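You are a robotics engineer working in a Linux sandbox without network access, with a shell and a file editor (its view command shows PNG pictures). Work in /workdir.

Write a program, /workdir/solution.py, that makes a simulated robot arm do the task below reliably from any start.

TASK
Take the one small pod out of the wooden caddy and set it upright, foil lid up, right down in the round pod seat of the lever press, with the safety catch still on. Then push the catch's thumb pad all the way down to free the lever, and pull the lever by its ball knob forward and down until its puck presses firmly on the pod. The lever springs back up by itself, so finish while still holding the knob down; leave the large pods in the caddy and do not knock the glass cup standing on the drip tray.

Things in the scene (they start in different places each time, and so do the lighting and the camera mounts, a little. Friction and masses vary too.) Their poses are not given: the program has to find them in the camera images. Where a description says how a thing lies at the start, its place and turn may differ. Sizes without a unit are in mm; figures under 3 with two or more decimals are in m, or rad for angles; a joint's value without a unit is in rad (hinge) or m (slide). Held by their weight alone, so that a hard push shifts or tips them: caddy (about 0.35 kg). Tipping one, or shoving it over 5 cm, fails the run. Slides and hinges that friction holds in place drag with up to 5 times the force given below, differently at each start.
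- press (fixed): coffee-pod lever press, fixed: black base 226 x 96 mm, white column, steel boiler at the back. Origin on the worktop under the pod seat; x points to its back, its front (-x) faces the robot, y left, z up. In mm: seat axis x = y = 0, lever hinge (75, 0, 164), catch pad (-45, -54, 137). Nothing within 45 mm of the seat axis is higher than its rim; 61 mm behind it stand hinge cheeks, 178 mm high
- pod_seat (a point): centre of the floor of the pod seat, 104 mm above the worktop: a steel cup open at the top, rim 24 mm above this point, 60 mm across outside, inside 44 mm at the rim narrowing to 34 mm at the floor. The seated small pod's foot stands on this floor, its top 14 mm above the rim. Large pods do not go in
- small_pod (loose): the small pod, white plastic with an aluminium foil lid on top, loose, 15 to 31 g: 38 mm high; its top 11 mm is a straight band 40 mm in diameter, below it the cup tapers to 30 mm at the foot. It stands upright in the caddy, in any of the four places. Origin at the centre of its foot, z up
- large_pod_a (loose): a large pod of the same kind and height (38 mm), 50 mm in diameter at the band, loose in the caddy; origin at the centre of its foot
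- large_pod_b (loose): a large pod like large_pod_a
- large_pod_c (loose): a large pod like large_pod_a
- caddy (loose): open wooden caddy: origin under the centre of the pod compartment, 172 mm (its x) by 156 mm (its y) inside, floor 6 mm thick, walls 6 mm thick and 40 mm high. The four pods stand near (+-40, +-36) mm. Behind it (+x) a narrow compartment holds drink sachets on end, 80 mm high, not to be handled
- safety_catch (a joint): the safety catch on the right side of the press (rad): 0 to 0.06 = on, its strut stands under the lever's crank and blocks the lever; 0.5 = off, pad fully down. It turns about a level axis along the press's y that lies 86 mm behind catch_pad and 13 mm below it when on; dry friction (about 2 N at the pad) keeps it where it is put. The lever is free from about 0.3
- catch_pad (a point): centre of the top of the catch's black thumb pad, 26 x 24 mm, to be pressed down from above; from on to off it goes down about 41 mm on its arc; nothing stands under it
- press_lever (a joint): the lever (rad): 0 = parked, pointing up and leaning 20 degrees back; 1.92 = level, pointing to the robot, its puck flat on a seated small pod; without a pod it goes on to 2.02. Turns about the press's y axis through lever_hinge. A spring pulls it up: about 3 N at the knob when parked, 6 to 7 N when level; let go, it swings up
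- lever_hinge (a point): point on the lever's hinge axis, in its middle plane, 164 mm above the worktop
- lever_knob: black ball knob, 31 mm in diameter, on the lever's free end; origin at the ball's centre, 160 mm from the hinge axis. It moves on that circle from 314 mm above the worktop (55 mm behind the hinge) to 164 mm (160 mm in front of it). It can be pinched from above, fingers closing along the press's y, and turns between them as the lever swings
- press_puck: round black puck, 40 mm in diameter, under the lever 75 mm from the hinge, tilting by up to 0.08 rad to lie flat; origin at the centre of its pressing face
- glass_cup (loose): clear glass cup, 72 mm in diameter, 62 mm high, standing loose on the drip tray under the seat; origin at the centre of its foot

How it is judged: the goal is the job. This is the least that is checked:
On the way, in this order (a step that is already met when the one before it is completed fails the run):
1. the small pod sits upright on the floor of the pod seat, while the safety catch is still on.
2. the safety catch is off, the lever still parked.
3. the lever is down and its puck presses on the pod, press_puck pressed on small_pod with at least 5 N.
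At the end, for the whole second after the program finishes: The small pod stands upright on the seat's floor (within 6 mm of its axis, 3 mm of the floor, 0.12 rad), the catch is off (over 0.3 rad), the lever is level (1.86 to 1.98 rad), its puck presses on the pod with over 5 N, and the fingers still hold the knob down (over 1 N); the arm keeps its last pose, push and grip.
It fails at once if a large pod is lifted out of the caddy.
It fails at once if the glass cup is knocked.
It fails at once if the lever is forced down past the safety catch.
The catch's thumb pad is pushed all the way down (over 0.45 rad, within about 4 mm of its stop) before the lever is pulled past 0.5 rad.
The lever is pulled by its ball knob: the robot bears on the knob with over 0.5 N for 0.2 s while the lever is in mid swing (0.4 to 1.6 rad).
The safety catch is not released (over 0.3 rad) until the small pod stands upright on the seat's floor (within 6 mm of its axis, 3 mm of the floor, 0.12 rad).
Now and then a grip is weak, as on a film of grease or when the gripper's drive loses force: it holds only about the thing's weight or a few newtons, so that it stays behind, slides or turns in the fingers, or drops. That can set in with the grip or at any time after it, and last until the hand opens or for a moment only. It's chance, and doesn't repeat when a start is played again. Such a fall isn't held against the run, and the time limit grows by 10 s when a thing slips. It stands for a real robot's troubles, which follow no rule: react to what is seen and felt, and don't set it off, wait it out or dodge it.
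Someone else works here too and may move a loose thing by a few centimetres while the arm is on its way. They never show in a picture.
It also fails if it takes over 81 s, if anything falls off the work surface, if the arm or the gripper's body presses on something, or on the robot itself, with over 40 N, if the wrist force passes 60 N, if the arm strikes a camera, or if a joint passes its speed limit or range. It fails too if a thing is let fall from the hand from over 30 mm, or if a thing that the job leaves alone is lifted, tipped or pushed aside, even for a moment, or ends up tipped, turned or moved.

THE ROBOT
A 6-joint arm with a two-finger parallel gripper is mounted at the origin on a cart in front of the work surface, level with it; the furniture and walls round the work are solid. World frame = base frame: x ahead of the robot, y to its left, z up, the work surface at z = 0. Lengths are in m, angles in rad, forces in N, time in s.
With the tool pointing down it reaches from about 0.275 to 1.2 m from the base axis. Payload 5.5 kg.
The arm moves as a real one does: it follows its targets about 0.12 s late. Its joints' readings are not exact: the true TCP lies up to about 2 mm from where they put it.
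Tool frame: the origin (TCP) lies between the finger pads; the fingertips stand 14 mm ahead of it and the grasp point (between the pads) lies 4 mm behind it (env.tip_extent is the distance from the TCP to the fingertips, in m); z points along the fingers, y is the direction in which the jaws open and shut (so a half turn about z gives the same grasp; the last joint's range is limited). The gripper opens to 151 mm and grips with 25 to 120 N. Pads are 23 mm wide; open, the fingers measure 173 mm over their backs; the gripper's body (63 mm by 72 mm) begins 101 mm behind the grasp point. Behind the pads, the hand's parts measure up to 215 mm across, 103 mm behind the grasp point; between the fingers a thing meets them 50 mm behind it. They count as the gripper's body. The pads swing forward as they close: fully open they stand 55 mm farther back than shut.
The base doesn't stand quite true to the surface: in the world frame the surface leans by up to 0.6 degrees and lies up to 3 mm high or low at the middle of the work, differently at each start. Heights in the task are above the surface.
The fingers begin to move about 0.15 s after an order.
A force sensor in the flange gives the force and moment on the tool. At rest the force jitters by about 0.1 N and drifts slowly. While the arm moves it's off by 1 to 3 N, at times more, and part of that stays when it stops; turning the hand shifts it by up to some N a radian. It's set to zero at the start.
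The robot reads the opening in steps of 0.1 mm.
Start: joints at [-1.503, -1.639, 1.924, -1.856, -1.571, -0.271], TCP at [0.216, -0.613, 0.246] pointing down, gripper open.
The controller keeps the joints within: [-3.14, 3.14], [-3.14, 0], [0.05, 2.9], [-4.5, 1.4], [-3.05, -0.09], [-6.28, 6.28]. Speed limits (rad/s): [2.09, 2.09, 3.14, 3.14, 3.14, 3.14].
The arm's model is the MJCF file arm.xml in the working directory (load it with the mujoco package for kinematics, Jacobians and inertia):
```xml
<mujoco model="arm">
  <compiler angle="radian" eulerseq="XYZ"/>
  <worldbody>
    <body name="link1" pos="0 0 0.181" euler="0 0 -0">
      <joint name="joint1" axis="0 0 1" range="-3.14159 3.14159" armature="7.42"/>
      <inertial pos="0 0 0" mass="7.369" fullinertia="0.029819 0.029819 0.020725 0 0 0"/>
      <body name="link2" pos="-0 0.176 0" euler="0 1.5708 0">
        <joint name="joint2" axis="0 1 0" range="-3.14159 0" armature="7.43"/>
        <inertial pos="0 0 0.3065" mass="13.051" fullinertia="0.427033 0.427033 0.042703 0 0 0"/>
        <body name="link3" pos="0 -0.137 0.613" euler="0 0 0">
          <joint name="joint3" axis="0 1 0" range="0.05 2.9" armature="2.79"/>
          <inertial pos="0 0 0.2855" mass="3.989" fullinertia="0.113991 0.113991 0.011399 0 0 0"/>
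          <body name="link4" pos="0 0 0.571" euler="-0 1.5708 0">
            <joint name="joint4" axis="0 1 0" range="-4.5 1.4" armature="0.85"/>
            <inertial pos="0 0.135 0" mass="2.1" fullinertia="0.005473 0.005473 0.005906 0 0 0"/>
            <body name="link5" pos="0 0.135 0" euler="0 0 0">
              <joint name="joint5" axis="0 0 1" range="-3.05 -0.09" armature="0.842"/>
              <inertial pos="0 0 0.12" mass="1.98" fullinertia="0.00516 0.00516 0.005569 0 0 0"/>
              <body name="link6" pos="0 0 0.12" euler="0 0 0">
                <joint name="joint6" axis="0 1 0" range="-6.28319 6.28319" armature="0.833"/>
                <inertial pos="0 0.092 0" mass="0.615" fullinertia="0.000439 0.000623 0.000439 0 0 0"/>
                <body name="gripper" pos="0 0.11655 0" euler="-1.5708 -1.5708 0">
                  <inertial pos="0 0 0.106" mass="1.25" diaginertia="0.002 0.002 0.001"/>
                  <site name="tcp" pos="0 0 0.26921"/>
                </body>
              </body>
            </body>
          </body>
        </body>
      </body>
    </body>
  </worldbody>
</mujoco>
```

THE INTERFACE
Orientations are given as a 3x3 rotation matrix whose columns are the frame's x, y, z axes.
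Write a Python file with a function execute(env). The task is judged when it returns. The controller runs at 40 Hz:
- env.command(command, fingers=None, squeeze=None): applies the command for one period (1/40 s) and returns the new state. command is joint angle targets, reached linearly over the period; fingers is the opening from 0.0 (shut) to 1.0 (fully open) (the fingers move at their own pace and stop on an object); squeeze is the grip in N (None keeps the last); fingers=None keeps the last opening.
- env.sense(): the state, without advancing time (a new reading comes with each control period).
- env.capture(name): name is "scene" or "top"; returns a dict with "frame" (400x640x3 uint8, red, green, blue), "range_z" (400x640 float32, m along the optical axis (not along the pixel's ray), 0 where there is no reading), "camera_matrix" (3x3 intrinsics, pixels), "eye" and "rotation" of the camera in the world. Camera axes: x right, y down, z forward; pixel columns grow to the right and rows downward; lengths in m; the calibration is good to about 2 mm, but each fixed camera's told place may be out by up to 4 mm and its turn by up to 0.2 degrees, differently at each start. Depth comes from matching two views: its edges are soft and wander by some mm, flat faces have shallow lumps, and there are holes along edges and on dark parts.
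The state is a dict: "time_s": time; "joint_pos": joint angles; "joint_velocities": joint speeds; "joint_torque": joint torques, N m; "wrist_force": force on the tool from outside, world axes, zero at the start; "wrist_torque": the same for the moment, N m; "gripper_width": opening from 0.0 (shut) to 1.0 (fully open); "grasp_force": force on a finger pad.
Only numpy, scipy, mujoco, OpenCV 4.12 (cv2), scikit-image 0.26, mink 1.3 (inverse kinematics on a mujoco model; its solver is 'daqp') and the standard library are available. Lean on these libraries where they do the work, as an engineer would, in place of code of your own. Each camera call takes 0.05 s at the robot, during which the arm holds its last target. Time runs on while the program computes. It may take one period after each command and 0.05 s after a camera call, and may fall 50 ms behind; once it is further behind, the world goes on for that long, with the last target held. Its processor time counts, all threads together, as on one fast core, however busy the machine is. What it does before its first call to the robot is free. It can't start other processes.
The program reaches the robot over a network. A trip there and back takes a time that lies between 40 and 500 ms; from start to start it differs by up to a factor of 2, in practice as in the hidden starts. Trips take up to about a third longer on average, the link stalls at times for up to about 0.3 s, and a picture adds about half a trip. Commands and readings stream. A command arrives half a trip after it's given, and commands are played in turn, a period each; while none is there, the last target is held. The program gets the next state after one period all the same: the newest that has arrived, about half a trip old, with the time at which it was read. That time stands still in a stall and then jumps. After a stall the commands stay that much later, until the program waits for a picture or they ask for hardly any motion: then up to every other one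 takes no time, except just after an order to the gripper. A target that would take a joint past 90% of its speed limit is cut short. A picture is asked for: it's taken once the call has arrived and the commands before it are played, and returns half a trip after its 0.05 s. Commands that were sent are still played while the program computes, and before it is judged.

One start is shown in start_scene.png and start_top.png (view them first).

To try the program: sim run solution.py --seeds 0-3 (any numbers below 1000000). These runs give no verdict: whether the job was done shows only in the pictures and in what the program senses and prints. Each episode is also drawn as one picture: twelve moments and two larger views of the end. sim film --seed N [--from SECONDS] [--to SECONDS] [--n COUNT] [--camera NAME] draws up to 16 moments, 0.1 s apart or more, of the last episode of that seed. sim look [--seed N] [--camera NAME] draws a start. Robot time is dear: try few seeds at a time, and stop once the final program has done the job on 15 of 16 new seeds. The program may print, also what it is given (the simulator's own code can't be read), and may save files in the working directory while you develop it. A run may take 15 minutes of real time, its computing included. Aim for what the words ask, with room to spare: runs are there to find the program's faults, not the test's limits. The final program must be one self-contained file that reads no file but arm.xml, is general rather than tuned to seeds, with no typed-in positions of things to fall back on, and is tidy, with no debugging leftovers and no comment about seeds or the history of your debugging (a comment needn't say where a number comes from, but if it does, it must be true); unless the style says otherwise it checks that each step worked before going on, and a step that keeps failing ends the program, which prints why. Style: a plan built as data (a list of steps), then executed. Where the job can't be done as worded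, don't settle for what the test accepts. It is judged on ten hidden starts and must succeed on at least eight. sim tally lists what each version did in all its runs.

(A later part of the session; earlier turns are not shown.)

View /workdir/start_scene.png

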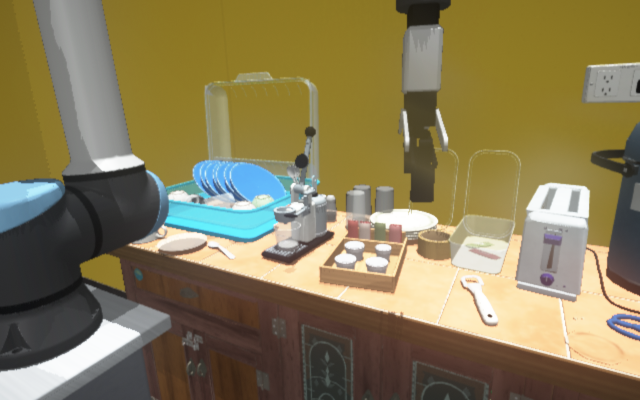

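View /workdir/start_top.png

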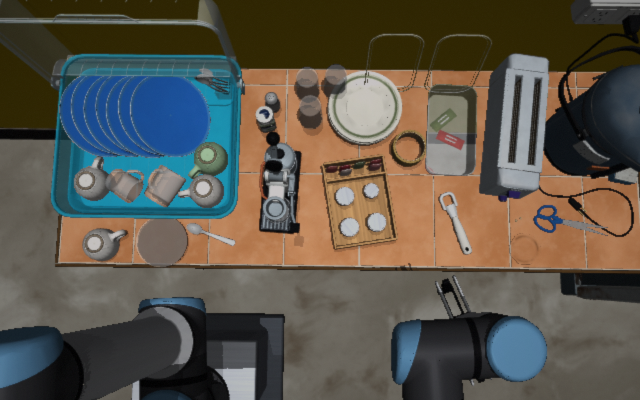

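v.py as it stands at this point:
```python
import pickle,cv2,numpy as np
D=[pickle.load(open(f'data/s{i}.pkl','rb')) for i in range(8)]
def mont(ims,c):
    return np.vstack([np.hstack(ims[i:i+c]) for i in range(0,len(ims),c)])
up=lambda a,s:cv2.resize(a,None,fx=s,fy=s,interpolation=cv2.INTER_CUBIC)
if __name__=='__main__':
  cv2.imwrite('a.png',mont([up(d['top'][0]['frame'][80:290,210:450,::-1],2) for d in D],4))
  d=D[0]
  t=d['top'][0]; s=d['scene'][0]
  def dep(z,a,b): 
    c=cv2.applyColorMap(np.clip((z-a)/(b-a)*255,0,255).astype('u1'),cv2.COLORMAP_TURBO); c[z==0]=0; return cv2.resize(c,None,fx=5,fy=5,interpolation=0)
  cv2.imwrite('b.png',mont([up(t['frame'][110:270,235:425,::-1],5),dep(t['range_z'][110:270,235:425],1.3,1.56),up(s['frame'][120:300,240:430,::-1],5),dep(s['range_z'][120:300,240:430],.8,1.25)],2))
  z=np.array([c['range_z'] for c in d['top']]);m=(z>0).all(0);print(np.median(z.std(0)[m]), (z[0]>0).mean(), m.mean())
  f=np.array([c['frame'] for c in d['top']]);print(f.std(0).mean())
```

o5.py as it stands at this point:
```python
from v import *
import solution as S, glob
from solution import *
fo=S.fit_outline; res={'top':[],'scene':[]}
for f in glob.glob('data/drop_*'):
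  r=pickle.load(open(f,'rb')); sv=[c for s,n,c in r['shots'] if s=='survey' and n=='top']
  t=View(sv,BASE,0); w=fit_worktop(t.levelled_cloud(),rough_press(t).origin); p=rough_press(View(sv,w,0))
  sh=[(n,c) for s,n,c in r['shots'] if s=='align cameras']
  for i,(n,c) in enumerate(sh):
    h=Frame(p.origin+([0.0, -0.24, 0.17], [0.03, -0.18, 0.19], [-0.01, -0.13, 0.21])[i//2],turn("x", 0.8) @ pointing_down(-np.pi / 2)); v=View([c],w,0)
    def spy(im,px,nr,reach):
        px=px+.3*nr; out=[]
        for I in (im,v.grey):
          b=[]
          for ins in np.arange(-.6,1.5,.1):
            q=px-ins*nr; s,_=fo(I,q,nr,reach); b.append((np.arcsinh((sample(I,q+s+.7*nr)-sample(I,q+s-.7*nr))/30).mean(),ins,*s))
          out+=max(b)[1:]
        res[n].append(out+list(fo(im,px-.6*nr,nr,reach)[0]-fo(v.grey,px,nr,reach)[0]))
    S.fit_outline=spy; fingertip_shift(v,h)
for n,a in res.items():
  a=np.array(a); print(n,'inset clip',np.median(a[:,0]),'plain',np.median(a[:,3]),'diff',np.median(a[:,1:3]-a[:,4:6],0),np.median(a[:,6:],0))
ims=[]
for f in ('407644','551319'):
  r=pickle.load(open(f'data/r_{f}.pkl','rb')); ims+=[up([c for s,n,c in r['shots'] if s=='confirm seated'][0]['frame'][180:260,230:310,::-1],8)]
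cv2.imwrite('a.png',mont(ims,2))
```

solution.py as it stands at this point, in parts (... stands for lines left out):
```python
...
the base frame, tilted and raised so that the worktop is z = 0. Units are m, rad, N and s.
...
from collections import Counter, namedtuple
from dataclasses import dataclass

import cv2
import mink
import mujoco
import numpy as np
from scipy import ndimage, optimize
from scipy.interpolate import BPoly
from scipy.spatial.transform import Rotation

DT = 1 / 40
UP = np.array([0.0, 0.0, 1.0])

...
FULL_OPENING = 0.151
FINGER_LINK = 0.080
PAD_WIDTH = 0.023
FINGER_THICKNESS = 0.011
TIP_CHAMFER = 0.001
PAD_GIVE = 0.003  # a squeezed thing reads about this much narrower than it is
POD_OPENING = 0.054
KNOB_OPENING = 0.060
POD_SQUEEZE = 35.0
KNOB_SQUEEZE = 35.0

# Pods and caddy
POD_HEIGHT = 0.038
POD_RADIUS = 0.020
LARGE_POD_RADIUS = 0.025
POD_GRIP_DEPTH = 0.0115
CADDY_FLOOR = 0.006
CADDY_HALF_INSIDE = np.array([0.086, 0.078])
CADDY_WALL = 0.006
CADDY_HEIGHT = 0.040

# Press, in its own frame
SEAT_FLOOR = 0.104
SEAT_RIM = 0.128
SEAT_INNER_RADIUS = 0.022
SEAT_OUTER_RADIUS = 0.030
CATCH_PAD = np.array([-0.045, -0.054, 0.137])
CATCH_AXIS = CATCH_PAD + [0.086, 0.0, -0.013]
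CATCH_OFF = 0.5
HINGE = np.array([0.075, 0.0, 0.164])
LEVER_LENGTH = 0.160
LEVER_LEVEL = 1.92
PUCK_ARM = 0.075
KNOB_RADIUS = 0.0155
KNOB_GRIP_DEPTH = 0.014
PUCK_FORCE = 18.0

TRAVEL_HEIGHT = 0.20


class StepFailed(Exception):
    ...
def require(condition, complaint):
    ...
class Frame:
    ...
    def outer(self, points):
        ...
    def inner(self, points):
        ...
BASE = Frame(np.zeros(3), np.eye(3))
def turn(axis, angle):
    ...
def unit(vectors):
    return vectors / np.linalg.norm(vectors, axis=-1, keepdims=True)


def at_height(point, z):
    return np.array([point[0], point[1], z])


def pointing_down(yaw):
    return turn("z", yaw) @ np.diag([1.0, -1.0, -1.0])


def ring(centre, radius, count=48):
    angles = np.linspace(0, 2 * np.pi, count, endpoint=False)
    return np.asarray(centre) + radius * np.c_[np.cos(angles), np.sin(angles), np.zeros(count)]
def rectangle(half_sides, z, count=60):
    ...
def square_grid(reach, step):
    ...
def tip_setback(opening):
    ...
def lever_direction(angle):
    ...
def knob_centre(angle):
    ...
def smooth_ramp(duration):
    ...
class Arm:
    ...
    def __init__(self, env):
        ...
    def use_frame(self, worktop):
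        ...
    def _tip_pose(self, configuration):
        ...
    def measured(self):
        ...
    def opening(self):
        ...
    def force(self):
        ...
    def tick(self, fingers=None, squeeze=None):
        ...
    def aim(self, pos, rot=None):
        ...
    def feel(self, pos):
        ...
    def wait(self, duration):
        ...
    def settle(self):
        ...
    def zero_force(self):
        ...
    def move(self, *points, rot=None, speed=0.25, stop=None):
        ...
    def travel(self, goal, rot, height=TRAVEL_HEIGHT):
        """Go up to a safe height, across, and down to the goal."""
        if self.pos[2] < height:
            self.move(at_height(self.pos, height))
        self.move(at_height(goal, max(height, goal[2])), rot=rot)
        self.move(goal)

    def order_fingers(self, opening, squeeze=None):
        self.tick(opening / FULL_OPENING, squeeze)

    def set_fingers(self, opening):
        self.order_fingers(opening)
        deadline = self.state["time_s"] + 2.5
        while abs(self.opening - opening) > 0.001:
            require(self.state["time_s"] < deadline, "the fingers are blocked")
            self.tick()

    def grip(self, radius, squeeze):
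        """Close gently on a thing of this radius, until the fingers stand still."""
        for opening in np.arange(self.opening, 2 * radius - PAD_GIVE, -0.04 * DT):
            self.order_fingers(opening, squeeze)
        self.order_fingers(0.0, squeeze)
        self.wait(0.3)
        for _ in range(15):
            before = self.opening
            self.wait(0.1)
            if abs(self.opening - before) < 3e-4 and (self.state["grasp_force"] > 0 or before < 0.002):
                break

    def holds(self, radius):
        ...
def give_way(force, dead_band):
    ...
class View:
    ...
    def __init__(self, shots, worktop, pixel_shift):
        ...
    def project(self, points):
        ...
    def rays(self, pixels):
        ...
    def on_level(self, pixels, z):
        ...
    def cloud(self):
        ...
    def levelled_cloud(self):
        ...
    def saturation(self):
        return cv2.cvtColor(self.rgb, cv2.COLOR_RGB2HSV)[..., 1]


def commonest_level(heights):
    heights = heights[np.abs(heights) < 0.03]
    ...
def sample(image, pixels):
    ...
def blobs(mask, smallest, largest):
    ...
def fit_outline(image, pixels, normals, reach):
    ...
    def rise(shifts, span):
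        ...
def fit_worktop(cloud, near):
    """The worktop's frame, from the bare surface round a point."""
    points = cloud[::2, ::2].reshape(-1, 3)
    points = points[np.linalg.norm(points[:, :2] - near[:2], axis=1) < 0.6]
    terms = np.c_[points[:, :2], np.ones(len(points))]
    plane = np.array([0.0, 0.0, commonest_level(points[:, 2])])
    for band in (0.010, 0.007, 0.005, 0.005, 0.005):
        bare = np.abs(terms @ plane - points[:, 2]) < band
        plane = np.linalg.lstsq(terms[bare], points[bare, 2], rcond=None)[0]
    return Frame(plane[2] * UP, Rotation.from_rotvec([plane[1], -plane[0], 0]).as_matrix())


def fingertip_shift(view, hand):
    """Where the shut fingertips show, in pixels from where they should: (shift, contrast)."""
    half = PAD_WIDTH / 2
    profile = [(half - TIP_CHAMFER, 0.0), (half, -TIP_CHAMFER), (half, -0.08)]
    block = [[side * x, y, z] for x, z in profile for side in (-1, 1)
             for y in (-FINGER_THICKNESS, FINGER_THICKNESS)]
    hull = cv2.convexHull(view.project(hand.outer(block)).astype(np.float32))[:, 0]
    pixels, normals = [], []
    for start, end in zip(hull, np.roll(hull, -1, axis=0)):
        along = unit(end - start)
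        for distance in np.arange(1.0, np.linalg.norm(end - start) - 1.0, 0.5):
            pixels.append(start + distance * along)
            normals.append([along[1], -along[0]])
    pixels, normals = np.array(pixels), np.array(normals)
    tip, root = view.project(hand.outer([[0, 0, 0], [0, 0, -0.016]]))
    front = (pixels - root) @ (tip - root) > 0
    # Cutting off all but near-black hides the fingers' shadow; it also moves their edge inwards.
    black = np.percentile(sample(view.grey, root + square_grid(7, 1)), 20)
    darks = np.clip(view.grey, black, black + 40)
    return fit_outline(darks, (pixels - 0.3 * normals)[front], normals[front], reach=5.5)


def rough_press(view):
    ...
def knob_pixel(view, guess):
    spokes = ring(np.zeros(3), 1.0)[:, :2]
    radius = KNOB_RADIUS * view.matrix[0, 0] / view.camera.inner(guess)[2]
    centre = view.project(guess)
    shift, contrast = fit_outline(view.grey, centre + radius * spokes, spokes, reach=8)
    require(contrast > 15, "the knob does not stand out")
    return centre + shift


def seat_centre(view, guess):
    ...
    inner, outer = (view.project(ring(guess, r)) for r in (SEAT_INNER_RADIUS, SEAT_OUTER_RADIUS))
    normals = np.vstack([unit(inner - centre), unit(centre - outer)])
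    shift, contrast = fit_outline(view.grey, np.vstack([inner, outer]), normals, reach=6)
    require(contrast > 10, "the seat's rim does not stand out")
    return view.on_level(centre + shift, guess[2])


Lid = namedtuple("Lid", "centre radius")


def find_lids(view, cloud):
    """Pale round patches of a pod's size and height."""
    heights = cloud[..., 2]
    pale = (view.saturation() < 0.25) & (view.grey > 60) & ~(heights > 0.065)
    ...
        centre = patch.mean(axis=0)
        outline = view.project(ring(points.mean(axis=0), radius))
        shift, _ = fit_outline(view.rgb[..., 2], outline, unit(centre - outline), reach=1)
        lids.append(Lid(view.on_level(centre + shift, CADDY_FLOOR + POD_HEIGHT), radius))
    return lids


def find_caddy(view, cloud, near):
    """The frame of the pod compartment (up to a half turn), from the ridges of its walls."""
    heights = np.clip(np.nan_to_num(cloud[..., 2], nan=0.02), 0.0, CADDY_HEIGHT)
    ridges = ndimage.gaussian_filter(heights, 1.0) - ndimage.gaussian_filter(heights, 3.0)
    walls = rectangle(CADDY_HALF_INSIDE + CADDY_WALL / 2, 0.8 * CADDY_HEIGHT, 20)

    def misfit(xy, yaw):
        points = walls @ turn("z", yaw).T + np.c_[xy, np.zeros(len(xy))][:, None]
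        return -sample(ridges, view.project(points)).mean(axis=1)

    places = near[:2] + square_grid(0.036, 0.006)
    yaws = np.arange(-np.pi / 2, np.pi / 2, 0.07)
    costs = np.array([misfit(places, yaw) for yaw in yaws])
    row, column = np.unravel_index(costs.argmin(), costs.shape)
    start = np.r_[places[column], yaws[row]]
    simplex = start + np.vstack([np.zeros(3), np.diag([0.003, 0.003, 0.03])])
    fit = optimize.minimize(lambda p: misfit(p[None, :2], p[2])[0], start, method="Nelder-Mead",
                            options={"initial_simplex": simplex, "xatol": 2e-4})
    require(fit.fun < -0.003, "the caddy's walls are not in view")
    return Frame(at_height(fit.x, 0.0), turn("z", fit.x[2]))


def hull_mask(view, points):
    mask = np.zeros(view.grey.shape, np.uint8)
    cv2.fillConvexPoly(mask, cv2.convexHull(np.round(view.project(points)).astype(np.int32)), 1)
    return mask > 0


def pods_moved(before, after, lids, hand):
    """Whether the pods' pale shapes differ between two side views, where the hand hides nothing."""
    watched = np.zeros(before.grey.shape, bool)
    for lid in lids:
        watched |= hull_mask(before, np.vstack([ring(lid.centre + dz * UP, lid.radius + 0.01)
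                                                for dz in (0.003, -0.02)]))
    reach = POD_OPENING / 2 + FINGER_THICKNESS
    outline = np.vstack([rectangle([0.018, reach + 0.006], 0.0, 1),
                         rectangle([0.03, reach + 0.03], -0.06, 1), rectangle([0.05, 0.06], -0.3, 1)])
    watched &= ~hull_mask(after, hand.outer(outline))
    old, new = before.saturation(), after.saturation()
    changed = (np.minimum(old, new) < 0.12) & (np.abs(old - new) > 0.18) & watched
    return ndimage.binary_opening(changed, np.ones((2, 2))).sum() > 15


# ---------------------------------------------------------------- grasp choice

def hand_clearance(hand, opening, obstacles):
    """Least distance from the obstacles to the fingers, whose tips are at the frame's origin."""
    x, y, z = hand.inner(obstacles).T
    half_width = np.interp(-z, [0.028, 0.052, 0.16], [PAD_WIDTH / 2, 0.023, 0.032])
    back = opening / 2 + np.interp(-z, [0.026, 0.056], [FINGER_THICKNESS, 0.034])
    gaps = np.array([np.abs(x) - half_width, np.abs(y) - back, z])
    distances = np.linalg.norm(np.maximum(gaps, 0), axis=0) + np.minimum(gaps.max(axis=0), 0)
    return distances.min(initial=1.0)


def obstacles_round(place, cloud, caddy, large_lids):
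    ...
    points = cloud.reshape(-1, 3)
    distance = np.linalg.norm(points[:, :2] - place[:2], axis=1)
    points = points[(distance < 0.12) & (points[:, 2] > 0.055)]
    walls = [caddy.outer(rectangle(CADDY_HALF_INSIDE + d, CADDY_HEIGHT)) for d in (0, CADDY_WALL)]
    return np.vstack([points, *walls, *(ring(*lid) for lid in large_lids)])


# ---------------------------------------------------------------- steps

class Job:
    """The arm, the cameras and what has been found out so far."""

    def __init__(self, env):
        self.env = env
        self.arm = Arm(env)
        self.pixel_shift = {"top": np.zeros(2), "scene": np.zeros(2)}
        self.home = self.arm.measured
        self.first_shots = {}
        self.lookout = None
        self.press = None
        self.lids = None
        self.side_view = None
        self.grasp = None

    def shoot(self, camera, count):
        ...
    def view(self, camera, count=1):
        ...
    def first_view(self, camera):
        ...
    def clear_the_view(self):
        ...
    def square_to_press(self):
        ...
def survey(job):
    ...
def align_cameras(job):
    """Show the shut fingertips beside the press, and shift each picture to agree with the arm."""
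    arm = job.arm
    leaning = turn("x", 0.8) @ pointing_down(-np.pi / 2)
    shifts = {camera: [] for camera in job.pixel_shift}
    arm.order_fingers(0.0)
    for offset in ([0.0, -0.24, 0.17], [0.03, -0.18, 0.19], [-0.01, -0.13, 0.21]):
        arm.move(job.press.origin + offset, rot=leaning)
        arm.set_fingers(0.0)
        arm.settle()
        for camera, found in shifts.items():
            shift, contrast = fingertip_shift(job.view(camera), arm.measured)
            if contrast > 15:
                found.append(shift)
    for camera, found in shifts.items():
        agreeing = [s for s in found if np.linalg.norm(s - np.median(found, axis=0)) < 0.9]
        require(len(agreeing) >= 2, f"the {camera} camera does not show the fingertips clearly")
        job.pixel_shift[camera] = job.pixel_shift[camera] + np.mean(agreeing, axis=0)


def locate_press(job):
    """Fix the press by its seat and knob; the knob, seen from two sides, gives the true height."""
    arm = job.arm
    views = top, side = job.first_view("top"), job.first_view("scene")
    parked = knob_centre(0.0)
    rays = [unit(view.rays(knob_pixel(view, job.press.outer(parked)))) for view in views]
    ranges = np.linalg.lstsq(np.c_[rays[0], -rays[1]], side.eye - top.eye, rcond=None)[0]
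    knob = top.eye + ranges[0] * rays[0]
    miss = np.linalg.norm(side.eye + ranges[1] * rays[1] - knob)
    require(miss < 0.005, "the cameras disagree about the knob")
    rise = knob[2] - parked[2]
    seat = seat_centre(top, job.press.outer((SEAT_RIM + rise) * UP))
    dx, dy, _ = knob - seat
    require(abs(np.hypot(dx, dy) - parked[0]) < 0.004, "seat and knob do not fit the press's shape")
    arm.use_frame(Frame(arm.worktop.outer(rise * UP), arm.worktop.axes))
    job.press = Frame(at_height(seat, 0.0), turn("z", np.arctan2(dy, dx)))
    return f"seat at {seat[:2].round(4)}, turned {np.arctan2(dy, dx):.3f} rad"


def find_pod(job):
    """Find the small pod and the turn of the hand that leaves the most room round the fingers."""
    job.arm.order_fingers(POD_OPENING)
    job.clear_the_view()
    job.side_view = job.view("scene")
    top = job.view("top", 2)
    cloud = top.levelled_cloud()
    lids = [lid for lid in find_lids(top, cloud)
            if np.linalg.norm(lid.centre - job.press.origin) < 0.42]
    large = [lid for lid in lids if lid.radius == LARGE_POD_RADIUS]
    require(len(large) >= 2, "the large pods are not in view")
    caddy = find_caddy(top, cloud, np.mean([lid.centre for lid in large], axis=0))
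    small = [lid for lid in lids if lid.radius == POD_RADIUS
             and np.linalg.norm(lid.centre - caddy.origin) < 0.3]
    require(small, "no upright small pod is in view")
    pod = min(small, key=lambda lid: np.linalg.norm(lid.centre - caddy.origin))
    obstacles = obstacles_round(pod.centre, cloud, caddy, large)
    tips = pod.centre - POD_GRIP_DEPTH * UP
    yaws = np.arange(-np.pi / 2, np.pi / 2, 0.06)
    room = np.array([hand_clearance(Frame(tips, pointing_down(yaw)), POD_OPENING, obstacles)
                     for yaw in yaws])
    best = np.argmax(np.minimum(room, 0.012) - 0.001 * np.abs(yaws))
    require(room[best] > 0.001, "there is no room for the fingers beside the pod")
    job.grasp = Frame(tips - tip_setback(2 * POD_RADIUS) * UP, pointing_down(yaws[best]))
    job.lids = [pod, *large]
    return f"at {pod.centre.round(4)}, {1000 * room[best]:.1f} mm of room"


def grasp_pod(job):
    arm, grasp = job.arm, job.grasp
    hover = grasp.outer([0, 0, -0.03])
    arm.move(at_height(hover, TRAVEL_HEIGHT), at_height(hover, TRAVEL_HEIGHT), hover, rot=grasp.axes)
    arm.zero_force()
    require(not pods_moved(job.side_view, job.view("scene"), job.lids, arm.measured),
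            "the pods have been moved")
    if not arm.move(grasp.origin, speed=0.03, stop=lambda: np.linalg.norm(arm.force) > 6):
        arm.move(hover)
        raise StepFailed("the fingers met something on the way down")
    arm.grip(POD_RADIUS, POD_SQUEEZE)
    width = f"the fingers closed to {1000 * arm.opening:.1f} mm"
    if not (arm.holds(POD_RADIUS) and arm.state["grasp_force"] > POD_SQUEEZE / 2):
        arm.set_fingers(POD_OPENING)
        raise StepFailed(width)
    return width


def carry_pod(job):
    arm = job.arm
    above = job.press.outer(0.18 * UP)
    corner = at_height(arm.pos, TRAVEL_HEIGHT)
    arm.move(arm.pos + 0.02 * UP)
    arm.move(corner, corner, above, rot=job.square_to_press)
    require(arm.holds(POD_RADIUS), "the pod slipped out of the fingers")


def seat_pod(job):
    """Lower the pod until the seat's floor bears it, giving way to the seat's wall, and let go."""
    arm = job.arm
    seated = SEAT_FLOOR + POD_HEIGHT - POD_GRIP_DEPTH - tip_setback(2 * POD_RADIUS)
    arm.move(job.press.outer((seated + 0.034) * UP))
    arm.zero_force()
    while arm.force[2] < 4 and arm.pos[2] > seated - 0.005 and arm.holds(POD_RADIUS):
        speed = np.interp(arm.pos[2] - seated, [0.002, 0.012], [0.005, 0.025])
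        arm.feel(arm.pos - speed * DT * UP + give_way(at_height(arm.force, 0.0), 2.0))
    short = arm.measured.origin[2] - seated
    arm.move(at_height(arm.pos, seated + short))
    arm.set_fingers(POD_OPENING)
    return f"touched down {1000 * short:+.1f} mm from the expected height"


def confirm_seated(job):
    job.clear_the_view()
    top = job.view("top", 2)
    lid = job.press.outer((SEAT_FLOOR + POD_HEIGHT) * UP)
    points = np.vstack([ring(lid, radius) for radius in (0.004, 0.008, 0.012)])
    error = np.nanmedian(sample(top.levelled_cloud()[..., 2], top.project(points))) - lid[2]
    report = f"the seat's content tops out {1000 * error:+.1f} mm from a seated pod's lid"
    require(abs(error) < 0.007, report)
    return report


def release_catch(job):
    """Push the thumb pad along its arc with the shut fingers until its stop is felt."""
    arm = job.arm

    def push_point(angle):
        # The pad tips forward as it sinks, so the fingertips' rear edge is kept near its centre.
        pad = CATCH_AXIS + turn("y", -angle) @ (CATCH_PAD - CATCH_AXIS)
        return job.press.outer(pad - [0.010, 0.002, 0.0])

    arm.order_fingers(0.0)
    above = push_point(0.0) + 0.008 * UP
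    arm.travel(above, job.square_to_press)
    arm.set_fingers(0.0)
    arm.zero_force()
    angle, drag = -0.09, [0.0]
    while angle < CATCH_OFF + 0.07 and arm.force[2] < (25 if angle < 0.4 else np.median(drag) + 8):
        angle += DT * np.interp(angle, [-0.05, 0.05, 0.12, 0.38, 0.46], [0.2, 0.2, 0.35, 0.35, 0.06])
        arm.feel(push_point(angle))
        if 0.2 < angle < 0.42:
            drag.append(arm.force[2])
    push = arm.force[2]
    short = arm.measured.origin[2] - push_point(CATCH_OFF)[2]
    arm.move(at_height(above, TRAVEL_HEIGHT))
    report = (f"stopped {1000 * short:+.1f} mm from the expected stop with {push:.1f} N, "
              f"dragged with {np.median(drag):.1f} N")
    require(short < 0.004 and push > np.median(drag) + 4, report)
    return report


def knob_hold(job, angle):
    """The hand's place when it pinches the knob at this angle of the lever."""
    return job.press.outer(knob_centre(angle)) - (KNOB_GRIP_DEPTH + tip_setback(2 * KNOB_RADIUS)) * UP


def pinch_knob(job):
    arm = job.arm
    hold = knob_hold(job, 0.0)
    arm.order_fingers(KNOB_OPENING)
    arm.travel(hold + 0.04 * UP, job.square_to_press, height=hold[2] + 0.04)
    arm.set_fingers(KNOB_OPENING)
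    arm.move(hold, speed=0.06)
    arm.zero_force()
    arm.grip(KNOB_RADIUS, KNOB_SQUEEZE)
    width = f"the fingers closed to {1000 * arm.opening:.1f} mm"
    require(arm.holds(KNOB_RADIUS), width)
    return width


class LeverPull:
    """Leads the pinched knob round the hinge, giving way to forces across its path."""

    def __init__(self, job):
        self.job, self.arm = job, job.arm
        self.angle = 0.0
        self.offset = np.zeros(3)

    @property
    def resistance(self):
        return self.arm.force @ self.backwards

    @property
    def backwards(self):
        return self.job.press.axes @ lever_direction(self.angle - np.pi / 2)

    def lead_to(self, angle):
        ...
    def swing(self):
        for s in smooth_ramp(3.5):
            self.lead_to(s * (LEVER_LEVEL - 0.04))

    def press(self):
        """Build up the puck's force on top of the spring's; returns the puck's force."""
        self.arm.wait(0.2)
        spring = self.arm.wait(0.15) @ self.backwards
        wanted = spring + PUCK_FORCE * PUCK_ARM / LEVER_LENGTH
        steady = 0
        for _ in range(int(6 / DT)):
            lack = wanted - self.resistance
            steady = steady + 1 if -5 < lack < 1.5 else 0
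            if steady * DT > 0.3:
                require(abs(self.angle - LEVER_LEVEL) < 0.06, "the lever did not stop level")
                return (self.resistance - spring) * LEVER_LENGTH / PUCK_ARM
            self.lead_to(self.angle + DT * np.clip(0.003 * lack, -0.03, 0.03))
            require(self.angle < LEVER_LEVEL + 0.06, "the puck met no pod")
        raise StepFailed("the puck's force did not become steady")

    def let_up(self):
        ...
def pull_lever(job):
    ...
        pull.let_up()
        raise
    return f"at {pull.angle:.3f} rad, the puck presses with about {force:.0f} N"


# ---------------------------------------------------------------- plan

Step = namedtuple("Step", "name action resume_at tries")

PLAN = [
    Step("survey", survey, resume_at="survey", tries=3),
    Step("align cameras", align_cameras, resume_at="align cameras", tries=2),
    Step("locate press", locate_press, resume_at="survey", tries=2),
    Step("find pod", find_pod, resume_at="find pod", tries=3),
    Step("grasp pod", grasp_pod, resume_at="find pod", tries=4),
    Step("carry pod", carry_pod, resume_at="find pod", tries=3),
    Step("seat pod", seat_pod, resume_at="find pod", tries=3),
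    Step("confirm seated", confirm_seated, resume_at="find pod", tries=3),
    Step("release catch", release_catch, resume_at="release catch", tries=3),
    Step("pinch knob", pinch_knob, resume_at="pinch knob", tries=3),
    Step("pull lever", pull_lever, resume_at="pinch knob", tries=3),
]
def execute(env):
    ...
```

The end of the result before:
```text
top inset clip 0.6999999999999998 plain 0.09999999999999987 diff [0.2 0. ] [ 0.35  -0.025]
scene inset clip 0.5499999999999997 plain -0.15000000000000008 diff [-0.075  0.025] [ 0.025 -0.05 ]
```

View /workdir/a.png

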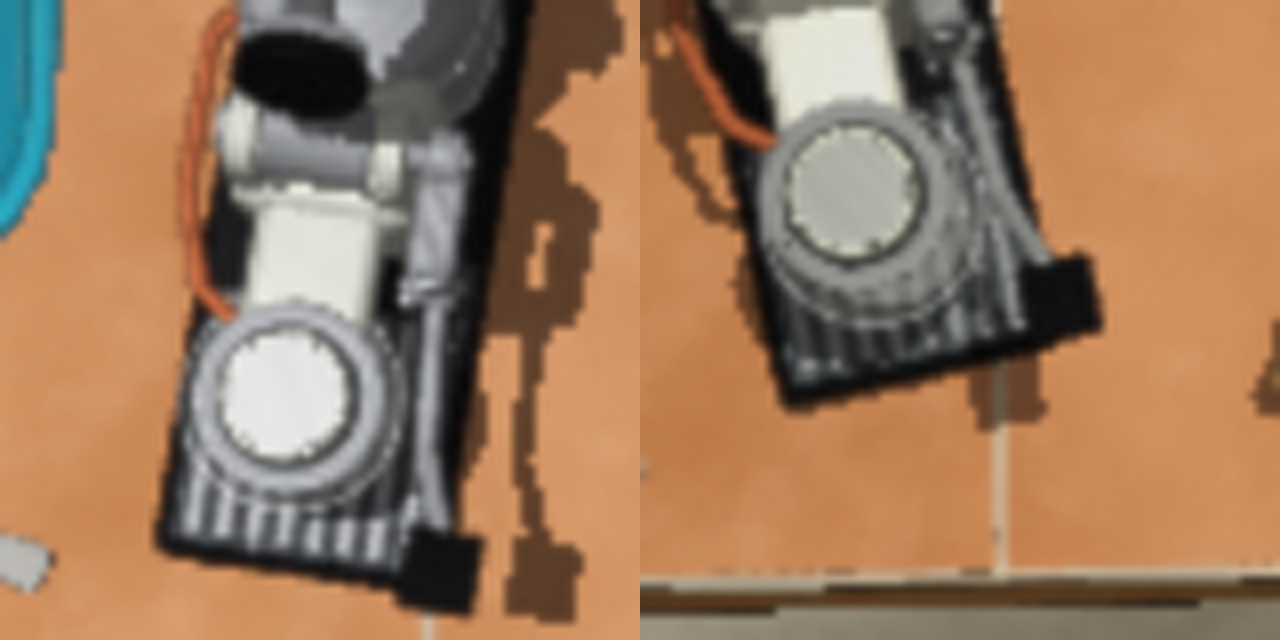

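```bash
cd /workdir; python - <<'E'
s=open('solution.py').read()
def between(a,b,new):
    global s
    i=s.index(a); j=s.index(b,i) if b else len(s); s=s[:i]+new+s[j:]
def rep(a,b):
    global s
    assert a in s,a; s=s.replace(a,b)
rep("0.3 * normals","0.7 * normals")
rep("LARGE_POD_RADIUS = 0.025\n","""POD_FOOT_RADIUS = 0.015
POD_BAND = 0.011
POD_TAPER = np.arctan2(POD_RADIUS - POD_FOOT_RADIUS, POD_HEIGHT - POD_BAND)
LARGE_POD_RADIUS = 0.025
""")
rep('''def pointing_down(yaw):
    return turn("z", yaw) @ np''','''def pointing_down(yaw, lean=0.0):
    """An attitude of the hand; it leans about the line along which the jaws move."""
    return turn("z", yaw) @ turn("y", lean) @ np''')
rep('turn("x", 0.8) @ pointing_down(-np.pi / 2)','pointing_down(-np.pi / 2, lean=0.8)')
rep('''def pointing_down(''','''def level_distance(points, place):
    return np.linalg.norm(points[..., :2] - place[:2], axis=-1)


def pointing_down(''')
rep("np.linalg.norm(points[:, :2] - near[:2], axis=1)","level_distance(points, near)")
rep('''< 0.0045
''','''< 0.0045

    def holds_firmly(self, radius):
        return self.holds(radius) and self.state["grasp_force"] > SQUEEZE / 2
''')
rep("POD_SQUEEZE = 35.0\nKNOB_SQUEEZE = 35.0\n","SQUEEZE = 35.0\n")
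rep("def grip(self, radius, squeeze)","def grip(self, radius)"); rep("self.order_fingers(opening, squeeze)","self.order_fingers(opening)"); rep("(0.0, squeeze)","(0.0)")
rep("KNOB_RADIUS, KNOB_SQUEEZE","KNOB_RADIUS")
rep("def order_fingers(self, opening, squeeze=None):\n        self.tick(opening / FULL_OPENING, squeeze)","def order_fingers(self, opening):\n        self.tick(opening / FULL_OPENING, SQUEEZE)")
between('Lid = namedtuple','def find_caddy','''def fit_lid(view, guess, radius, reach=1.5):
    """The bright disc of this radius nearest a guess: (centre, contrast)."""
    centre = view.project(guess)
    outline = view.project(ring(guess, radius))
    shift, contrast = fit_outline(view.rgb[..., 2], outline, unit(centre - outline), reach)
    return view.on_level(centre + shift, guess[2]), contrast


def height_at(view, cloud, place):
    points = np.vstack([ring(place, radius) for radius in (0.004, 0.008, 0.012)])
    return np.median(np.nan_to_num(sample(cloud[..., 2], view.project(points))))


def find_large_lids(view, cloud, pale):
    """The centres of the large pods' lids: pale discs of their size and height, close together."""
    lids = []
    for core in blobs(ndimage.distance_transform_edt(pale) > 7, 5, 120):
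        guess = view.on_level(np.median(core, axis=0), CADDY_FLOOR + POD_HEIGHT)
        centre, contrast = fit_lid(view, guess, LARGE_POD_RADIUS, reach=3)
        if (abs(height_at(view, cloud, centre) - centre[2]) < 0.01
                and contrast > max(20, fit_lid(view, guess, POD_RADIUS)[1])):
            lids.append(centre)
    lids = np.reshape(lids, (-1, 3))
    return [lid for lid in lids if (level_distance(lids, lid) < 0.16).sum() >= 2]


Pod = namedtuple("Pod", "band heading")  # centre of the band; where the lid faces, None if up


def pod_silhouette(heading):
    """The small pod from above, at 1 mm a pixel, its band's centre in the middle."""
    points = np.vstack([ring(POD_BAND / 2 * UP, POD_RADIUS), ring(-POD_BAND / 2 * UP, POD_RADIUS),
                        ring((POD_BAND / 2 - POD_HEIGHT) * UP, POD_FOOT_RADIUS)])
    if heading is not None:
        points = points @ (turn("z", heading) @ turn("y", np.pi / 2 - POD_TAPER)).T
    sides = spatial.ConvexHull(points[:, :2]).equations
    inside = (square_grid(0.04, 0.001) @ sides[:, :2].T + sides[:, 2]).max(axis=1) < 0
    return inside.reshape(81, 81).astype(np.float32)


SILHOUETTES = {heading: pod_silhouette(heading)
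               for heading in [None, *np.linspace(-np.pi, np.pi, 72, endpoint=False)]}


def find_small_pod(view, cloud, pale, caddy):
    """The pale patch that best matches the small pod, standing or lying on its side."""
    best_error, best = 450, None
    for patch in blobs(pale, 100, 330):
        place = view.on_level(patch.mean(axis=0), POD_HEIGHT)
        floor = CADDY_FLOOR if in_caddy(caddy, place) else 0.0
        if not 0.022 < height_at(view, cloud, place) - floor < 0.05:
            continue
        place = view.on_level(patch.mean(axis=0), floor + POD_RADIUS)
        grid = place + np.pad(square_grid(0.06, 0.001), ((0, 0), (0, 1))).reshape(121, 121, 3)
        mask = np.zeros(pale.shape, np.float32)
        mask[patch[:, 1], patch[:, 0]] = 1
        shape = sample(mask, view.project(grid))
        for heading, silhouette in SILHOUETTES.items():
            _, overlap, _, (x, y) = cv2.minMaxLoc(cv2.matchTemplate(shape, silhouette, cv2.TM_CCORR))
            error = shape.sum() + silhouette.sum() - 2 * overlap
            if error < best_error:
                band = grid[y + 40, x + 40]
                if heading is None:
                    guess = view.on_level(view.project(band), floor + POD_HEIGHT)
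                    band = fit_lid(view, guess, POD_RADIUS)[0] - POD_BAND / 2 * UP
                best_error, best = error, Pod(band, heading)
    require(best is not None, "the small pod is not in view")
    return best


def in_caddy(caddy, points, margin=0.0):
    return (np.abs(caddy.inner(points)[..., :2]) < CADDY_HALF_INSIDE + margin).all(axis=-1)


''')
rep("from scipy import ndimage, optimize","from scipy import ndimage, optimize, spatial")
rep('''cv2.COLOR_RGB2HSV)[..., 1]
''','''cv2.COLOR_RGB2HSV)[..., 1]

    def pale(self):
        return (self.saturation() < 0.25) & (self.grey > 45)
''')
rep("def pods_moved(before, after, lids, hand)","def pods_moved(before, after, places, hand)")
rep('''    for lid in lids:
        watched |= hull_mask(before, np.vstack([ring(lid.centre + dz * UP, lid.radius + 0.01)
                                                for dz in (0.003, -0.02)]))''','''    for place in places:
        watched |= hull_mask(before, np.vstack([ring(place + dz * UP, 0.035) for dz in (0.005, -0.02)]))''')
between('def hand_clearance','# ---------------------------------------------------------------- steps','''def hand_clearance(hand, obstacles):
    """Least distance from the obstacles to the wrist and the hand, opened for a pod."""
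    x, y, z = hand.inner(obstacles).T
    back = -z - tip_setback(2 * POD_RADIUS)
    half_width = np.interp(back, [0.028, 0.052, 0.16, 0.26], [PAD_WIDTH / 2, 0.023, 0.032, 0.07])
    half_span = POD_OPENING / 2 + np.interp(back, [0.026, 0.056], [FINGER_THICKNESS, 0.034])
    gaps = np.array([np.abs(x) - half_width, np.abs(y) - half_span, -back])
    distances = np.linalg.norm(np.maximum(gaps, 0), axis=0) + np.minimum(gaps.max(axis=0), 0)
    return distances.min(initial=1.0)


def roomiest(hands, obstacles, ample):
    """The index of the first hand pose with ample room, or else the most, and that room."""
    def room(hand):
        wrist_reach = np.hypot(*hand.outer([0, 0, -0.4])[:2])
        if wrist_reach < min(0.42, np.hypot(*hand.origin[:2]) - 0.01):
            return -1.0
        return min(hand_clearance(hand, obstacles), ample)

    rooms = [room(hand) for hand in hands]
    return int(np.argmax(rooms)), max(rooms)


def find_obstacles(cloud, pod, caddy, large_lids, hand_place):
    """Points on the caddy's walls and the large pods, and on and under all else that stands."""
    heights = cv2.medianBlur(np.nan_to_num(cloud[..., 2]).astype(np.float32), 3)
    solid = (np.abs(heights - cloud[..., 2]) < 0.006) & (heights > 0.014) & (heights < 0.36)
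    points = cloud[solid & (level_distance(cloud, caddy.origin) < 0.55)][::2]
    known = in_caddy(caddy, points, margin=0.014) | (level_distance(points, pod_middle(pod)) < 0.032)
    points = points[~(known & (points[:, 2] < 0.06)) & (level_distance(points, hand_place) > 0.08)]
    walls = [caddy.outer(rectangle(CADDY_HALF_INSIDE + d, z))
             for d in (0, CADDY_WALL) for z in (CADDY_HEIGHT, CADDY_HEIGHT / 2)]
    return np.vstack([*(points * [1, 1, share] for share in (1.0, 0.7, 0.4)), *walls,
                      *(ring(lid, LARGE_POD_RADIUS) for lid in large_lids)])


def pod_middle(pod):
    if pod.heading is None:
        return pod.band
    return pod.band - turn("z", pod.heading)[:, 0] * (POD_HEIGHT - POD_BAND) / 2


def lid_hold(lid):
    """The hand's place when it holds an upright pod whose lid is here."""
    return lid - (POD_GRIP_DEPTH + tip_setback(2 * POD_RADIUS)) * UP


def band_hold(band, yaw, lean):
    attitude = pointing_down(yaw, lean)
    return Frame(band + 0.010 * attitude[:, 2], attitude)


def plan_upright_grasp(pod, obstacles):
    place = lid_hold(pod.band + POD_BAND / 2 * UP)
    hands = [Frame(place, pointing_down(yaw)) for yaw in sorted(np.arange(-1.56, 1.57, 0.06), key=abs)]
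    best, room = roomiest(hands, obstacles[level_distance(obstacles, place) < 0.12], ample=0.009)
    require(room > 0.001, "there is no room for the fingers beside the pod")
    return hands[best]


def free_spot(view, cloud, near):
    """A wide patch of bare worktop close to a place."""
    heights = cv2.medianBlur(np.nan_to_num(cloud[..., 2], nan=1.0).astype(np.float32), 5)
    bare = (np.abs(heights) < 0.01) & ~ndimage.binary_opening(view.pale(), iterations=2)
    room = ndimage.distance_transform_edt(bare)[bare] * view.eye[2] / view.matrix[0, 0]
    spots = view.on_level(np.argwhere(bare)[:, ::-1], 0.0)
    return spots[np.argmax(np.minimum(room, 0.065) - 0.2 * level_distance(spots, near))]


def plan_righting(pod, obstacles, spot):
    """Hand poses that pick up a lying pod and put it down on the spot: (grasp, release).

    Taken with the hand leaning towards its lid, the pod stands once the hand leans the other way.
    With no room for that, it is laid down again, facing a way that leaves room.
    """
    side = 1 if np.cos(pod.heading) >= 0 else -1
    yaw = np.arctan(np.tan(pod.heading))
    yaws = sorted(np.linspace(-1.5, 1.5, 9), key=lambda other: abs(other - yaw))
    for lean in (0.7, 0.55, 0.0, 0.3, -0.3, -0.6):
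        grasp = band_hold(pod.band, yaw, side * lean)
        if roomiest([grasp], obstacles, ample=0.01)[1] < 0.001:
            continue
        if lean > 0.5:
            band = spot + (POD_HEIGHT - POD_BAND / 2) * UP
            end_lean = lean_to_clear = lean - (np.pi / 2 - POD_TAPER)
        else:
            band, end_lean, lean_to_clear = spot + POD_RADIUS * UP, lean, 0.7
        best, room = roomiest([band_hold(band, other, side * lean_to_clear) for other in yaws],
                              obstacles, ample=0.025)
        if room > 0.005:
            return grasp, band_hold(band, yaws[best], side * end_lean)
    raise StepFailed("the pod lies where the fingers have no room")


''')
rep("        self.lids = None\n","        self.pod_places = None\n")
rep("        self.grasp = None\n","        self.grasp = None\n        self.release = None\n")
between('def find_pod(job)','def release_catch','''def find_pod(job):
    """Find the small pod, wherever it is and however it lies, and choose how to take it."""
    job.arm.order_fingers(POD_OPENING)
    job.clear_the_view()
    job.side_view = job.view("scene")
    top = job.view("top", 2)
    cloud = top.levelled_cloud()
    job.release, job.pod_places = None, []

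    in_seat = height_at(top, cloud, job.press.outer(SEATED_LID))
    if in_seat > SEAT_RIM + 0.005:
        lid = job.press.outer(max(in_seat, SEATED_LID[2]) * UP)
        job.grasp = Frame(lid_hold(lid), job.square_to_press)
        return "in the seat"

    pale = top.pale() & ~(cloud[..., 2] > 0.065) & ~hull_mask(top, job.press.outer(PRESS_BASE))
    pale = ndimage.binary_opening(pale, iterations=2)
    large_lids = find_large_lids(top, cloud, pale)
    require(large_lids, "the large pods are not in view")
    caddy = find_caddy(top, cloud, np.mean(large_lids, axis=0))
    for lid in large_lids:
        pale &= ~hull_mask(top, ring(lid, LARGE_POD_RADIUS + 0.001))
    # Outside the caddy only what was not there at the start can be the pod.
    pale &= (hull_mask(top, caddy.outer(rectangle(CADDY_HALF_INSIDE + CADDY_WALL, CADDY_HEIGHT)))
             | ~ndimage.binary_opening(job.first_view("top").pale(), iterations=2))
    pod = find_small_pod(top, cloud, ndimage.binary_opening(pale), caddy)

    job.pod_places = [pod.band, *large_lids]
    obstacles = find_obstacles(cloud, pod, caddy, large_lids, job.arm.pos)
    if pod.heading is None:
        job.grasp = plan_upright_grasp(pod, obstacles)
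        return f"standing at {pod.band[:2].round(4)}"
    job.grasp, job.release = plan_righting(pod, obstacles, free_spot(top, cloud, caddy.origin))
    return f"lying at {pod.band[:2].round(4)}"


def grasp_pod(job):
    """Hover, make sure that nobody has moved the pods, go down and grip."""
    arm, grasp = job.arm, job.grasp
    hover = at_height(grasp.origin, max(grasp.origin[2] + 0.03, 0.06))
    arm.travel(hover, grasp.axes)
    arm.zero_force()
    require(not pods_moved(job.side_view, job.view("scene"), job.pod_places, arm.measured),
            "the pods have been moved")
    while arm.pos[2] > grasp.origin[2]:
        arm.feel(at_height(hover, max(arm.pos[2] - 0.03 * DT, grasp.origin[2])))
        if np.linalg.norm(arm.force) > 5:
            arm.aim(arm.measured.origin)
            raise StepFailed("the fingers met something on the way down")
    arm.grip(POD_RADIUS)
    report = arm.grip_report()
    if not arm.holds_firmly(POD_RADIUS):
        arm.set_fingers(POD_OPENING)
        raise StepFailed(report)
    return report


def touch_down(arm, height):
    """Lower the held pod until something bears it, giving way sideways.

    Returns how far above the expected height that was. An early touch counts only if felt twice.
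    """
    earlier = np.inf
    for _ in range(4):
        arm.zero_force()
        while arm.force[2] < 4 and arm.pos[2] > height - 0.004 and arm.holds(POD_RADIUS):
            speed = np.interp(arm.pos[2] - height, [0.002, 0.014], [0.004, 0.022])
            arm.feel(arm.pos - speed * DT * UP + give_way(at_height(arm.force, 0.0), 2.0))
        touch = arm.measured.origin[2]
        arm.move(at_height(arm.pos, touch))
        if touch < height + 0.003 or abs(touch - earlier) < 0.0015 or not arm.holds(POD_RADIUS):
            break
        earlier = touch
        arm.move(arm.pos + 0.003 * UP)
    return touch - height


def lift_pod(job):
    arm = job.arm
    arm.move(job.grasp.origin + 0.02 * UP)
    arm.settle()
    report = arm.grip_report()
    if not arm.holds_firmly(POD_RADIUS):
        touch_down(arm, job.grasp.origin[2])
        arm.set_fingers(POD_OPENING)
        raise StepFailed(report)


def put_down(arm, hand):
    """Take the held pod to a hand pose where it rests, and let go."""
    yaw = np.arctan2(hand.axes[1, 0], hand.axes[0, 0])
    arm.travel(at_height(hand.origin, TRAVEL_HEIGHT), pointing_down(yaw))
    arm.travel(hand.origin + 0.016 * UP, hand.axes)
    touch_down(arm, hand.origin[2])
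    arm.set_fingers(POD_OPENING)


def pod_is_lying(job):
    return job.release is not None


def right_pod(job):
    put_down(job.arm, job.release)


def carry_pod(job):
    arm = job.arm
    corner = at_height(arm.pos, TRAVEL_HEIGHT)
    arm.move(corner, corner, job.press.outer(0.18 * UP), rot=job.square_to_press)
    require(arm.holds(POD_RADIUS), "the pod slipped out of the fingers")


def seat_pod(job):
    """Lower the pod until the seat's floor bears it and let go; take it back if it won't go in."""
    arm = job.arm
    seated = lid_hold(job.press.outer(SEATED_LID))
    arm.move(seated + 0.034 * UP)
    short = touch_down(arm, seated[2])
    if not arm.holds(POD_RADIUS):
        return "the pod slipped out of the fingers over the seat"
    report = f"touched down {1000 * short:+.1f} mm from the expected height"
    if short > POD_GRIP_DEPTH + 0.003:
        put_down(arm, job.grasp)
        raise StepFailed(report)
    arm.set_fingers(POD_OPENING)
    return report


def confirm_seated(job):
    job.clear_the_view()
    top = job.view("top", 2)
    expected = job.press.outer(SEATED_LID)
    high = height_at(top, top.levelled_cloud(), expected) - expected[2]
    aside = level_distance(fit_lid(top, expected, POD_RADIUS, reach=2)[0], expected)
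    report = f"what is in the seat is {1000 * high:+.1f} mm off in height, {1000 * aside:.1f} mm sideways"
    require(abs(high) < 0.007 and aside < 0.004, report)
    return report


''')
rep("SEAT_RIM = 0.128\n","SEAT_RIM = 0.128\nSEATED_LID = (SEAT_FLOOR + POD_HEIGHT) * UP\n")
rep("SEAT_FLOOR = 0.104\n","PRESS_BASE = np.array([[x, y, 0.015] for x in (-0.056, 0.170) for y in (-0.048, 0.048)])\nSEAT_FLOOR = 0.104\n")
rep('''SQUEEZE / 2
''','''SQUEEZE / 2

    def grip_report(self):
        return (f"the fingers are {1000 * self.opening:.1f} mm apart "
                f"and press with {self.state['grasp_force']:.0f} N")
''')
rep('''    width = f"the fingers closed to {1000 * arm.opening:.1f} mm"
    require(arm.holds(KNOB_RADIUS), width)
    return width''','''    report = arm.grip_report()
    if not arm.holds_firmly(KNOB_RADIUS):
        arm.set_fingers(KNOB_OPENING)
        raise StepFailed(report)
    return report''')
rep("short < 0.004 and push","short < 0.002 and push")
rep("(LEVER_LEVEL - 0.04)","(LEVER_LEVEL - 0.025)")
rep("steady + 1 if -5 < lack < 1.5 else 0","steady + 1 if -5 < lack < 1.5 else 0")
rep('''                require(abs(self.angle - LEVER''','''                require(self.arm.holds_firmly(KNOB_RADIUS), "the grip on the knob is weak")
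                require(abs(self.angle - LEVER''')
between('Step = namedtuple',None,'''# After a failure the plan resumes at resume_at. A detour is taken only if its condition holds,
# and always leads back to resume_at. A step may send the plan back fewer than `tries` times.
Step = namedtuple("Step", "name action resume_at tries detour_if", defaults=[None])

PLAN = [
    Step("survey", survey, resume_at="survey", tries=3),
    Step("align cameras", align_cameras, resume_at="align cameras", tries=2),
    Step("locate press", locate_press, resume_at="survey", tries=3),
    Step("find pod", find_pod, resume_at="find pod", tries=4),
    Step("grasp pod", grasp_pod, resume_at="find pod", tries=5),
    Step("lift pod", lift_pod, resume_at="find pod", tries=4),
    Step("right pod", right_pod, resume_at="find pod", tries=4, detour_if=pod_is_lying),
    Step("carry pod", carry_pod, resume_at="find pod", tries=3),
    Step("seat pod", seat_pod, resume_at="find pod", tries=3),
    Step("confirm seated", confirm_seated, resume_at="find pod", tries=3),
    Step("release catch", release_catch, resume_at="release catch", tries=3),
    Step("pinch knob", pinch_knob, resume_at="pinch knob", tries=4),
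    Step("pull lever", pull_lever, resume_at="pinch knob", tries=4),
]


def execute(env):
    job = Job(env)
    names = [step.name for step in PLAN]
    setbacks = Counter()
    index = 0
    while index < len(PLAN):
        step = PLAN[index]
        index += 1
        go_back = step.detour_if is not None
        if go_back and not step.detour_if(job):
            continue
        try:
            outcome = step.action(job) or "done"
        except StepFailed as failure:
            outcome, go_back = f"FAILED, {failure}", True
        print(f"{env.sense()['time_s']:5.1f} s  {step.name}: {outcome}")
        if go_back:
            setbacks[step.name] += 1
            if setbacks[step.name] >= step.tries:
                print(f"Giving up: '{step.name}' did not work in {step.tries} tries ({outcome}).")
                return
            index = names.index(step.resume_at)
''')
# more calibration poses when the first ones disagree
between('    for offset in ([0.0, -0.24','def locate_press','''    for offset in ([0.0, -0.24, 0.17], [0.03, -0.18, 0.19], [-0.01, -0.13, 0.21],
                   [-0.04, -0.16, 0.25], [0.01, -0.21, 0.27], [-0.02, -0.28, 0.23]):
        arm.move(job.press.origin + offset, rot=leaning)
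        arm.set_fingers(0.0)
        arm.settle()
        for camera, found in shifts.items():
            shift, contrast = fingertip_shift(job.view(camera), arm.measured)
            if contrast > 15:
                found.append(shift)
        agreeing = {camera: [s for s in found if np.linalg.norm(s - np.median(found, axis=0)) < 0.7]
                    for camera, found in shifts.items()}
        if all(len(found) >= 3 for found in agreeing.values()):
            for camera, found in agreeing.items():
                job.pixel_shift[camera] += np.mean(found, axis=0)
            return
    raise StepFailed("the cameras do not show the fingertips clearly")


''')
open('solution.py','w').write(s)
E
cat > o6.py <<'E'
from v import *
import solution as S, glob, time, sys
from solution import *
class J:
    class arm:
        order_fingers=lambda x:0; pos=np.array([.27,-.44,.2])
    def clear_the_view(s):pass
for f in sorted(glob.glob('data/drop_*')):
  r=pickle.load(open(f,'rb')); w=Frame(*r['wt'])
  for st in('find pod','drop'):
    j=J(); j.press=Frame(*r['press'])
    j.view=lambda n,k=1:View([c for s,m,c in r['shots'] if s==st and m==n][:k],w,r['ps'][n])
    j.first_view=lambda n:View([c for s,m,c in r['shots'] if s=='survey' and m==n],w,r['ps'][n])
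    fs=find_small_pod
    def spy(*a): p=fs(*a); print('  head',p.heading,end=' '); return p
    S.find_small_pod=spy; t=time.time()
    try: print(f,find_pod(j),j.grasp.axes[:,2].round(2),j.release and (j.release.origin.round(3),j.release.axes[:,2].round(2)),round(time.time()-t,2))
    except StepFailed as e: print(f,e)
E
python o6.py
```

```text
  head None data/drop_186091.pkl standing at [ 0.5254 -0.4185] [ 0.  0. -1.] None 0.24
  head None data/drop_186091.pkl standing at [ 0.5271 -0.4105] [ 0.  0. -1.] None 0.2
  head None data/drop_245974.pkl standing at [ 0.4215 -0.3644] [ 0.  0. -1.] None 0.21
  head -1.3089969389957472 data/drop_245974.pkl lying at [ 0.4395 -0.2749] [-0.08  0.29 -0.96] (array([ 0.477, -0.551,  0.01 ]), array([-0.27,  0.11, -0.96])) 0.25
  head None data/drop_277230.pkl standing at [ 0.5298 -0.3995] [ 0.  0. -1.] None 0.22
  head None data/drop_277230.pkl standing at [ 0.5299 -0.4017] [ 0.  0. -1.] None 0.22
  head None data/drop_375916.pkl standing at [ 0.4841 -0.3905] [ 0.  0. -1.] None 0.22
  head None data/drop_375916.pkl standing at [ 0.4621 -0.2621] [ 0.  0. -1.] None 0.21
  head None data/drop_378410.pkl standing at [ 0.4441 -0.3848] [ 0.  0. -1.] None 0.23
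  head 1.5707963267948966 data/drop_378410.pkl lying at [ 0.4469 -0.3953] [-0.   -0.52 -0.85] (array([ 0.494, -0.491,  0.026]), array([ 0.32,  0.67, -0.67])) 0.25
  head None data/drop_533058.pkl standing at [ 0.5595 -0.3418] [ 0.  0. -1.] None 0.23
  head None data/drop_533058.pkl standing at [ 0.5623 -0.34  ] [ 0.  0. -1.] None 0.18
```

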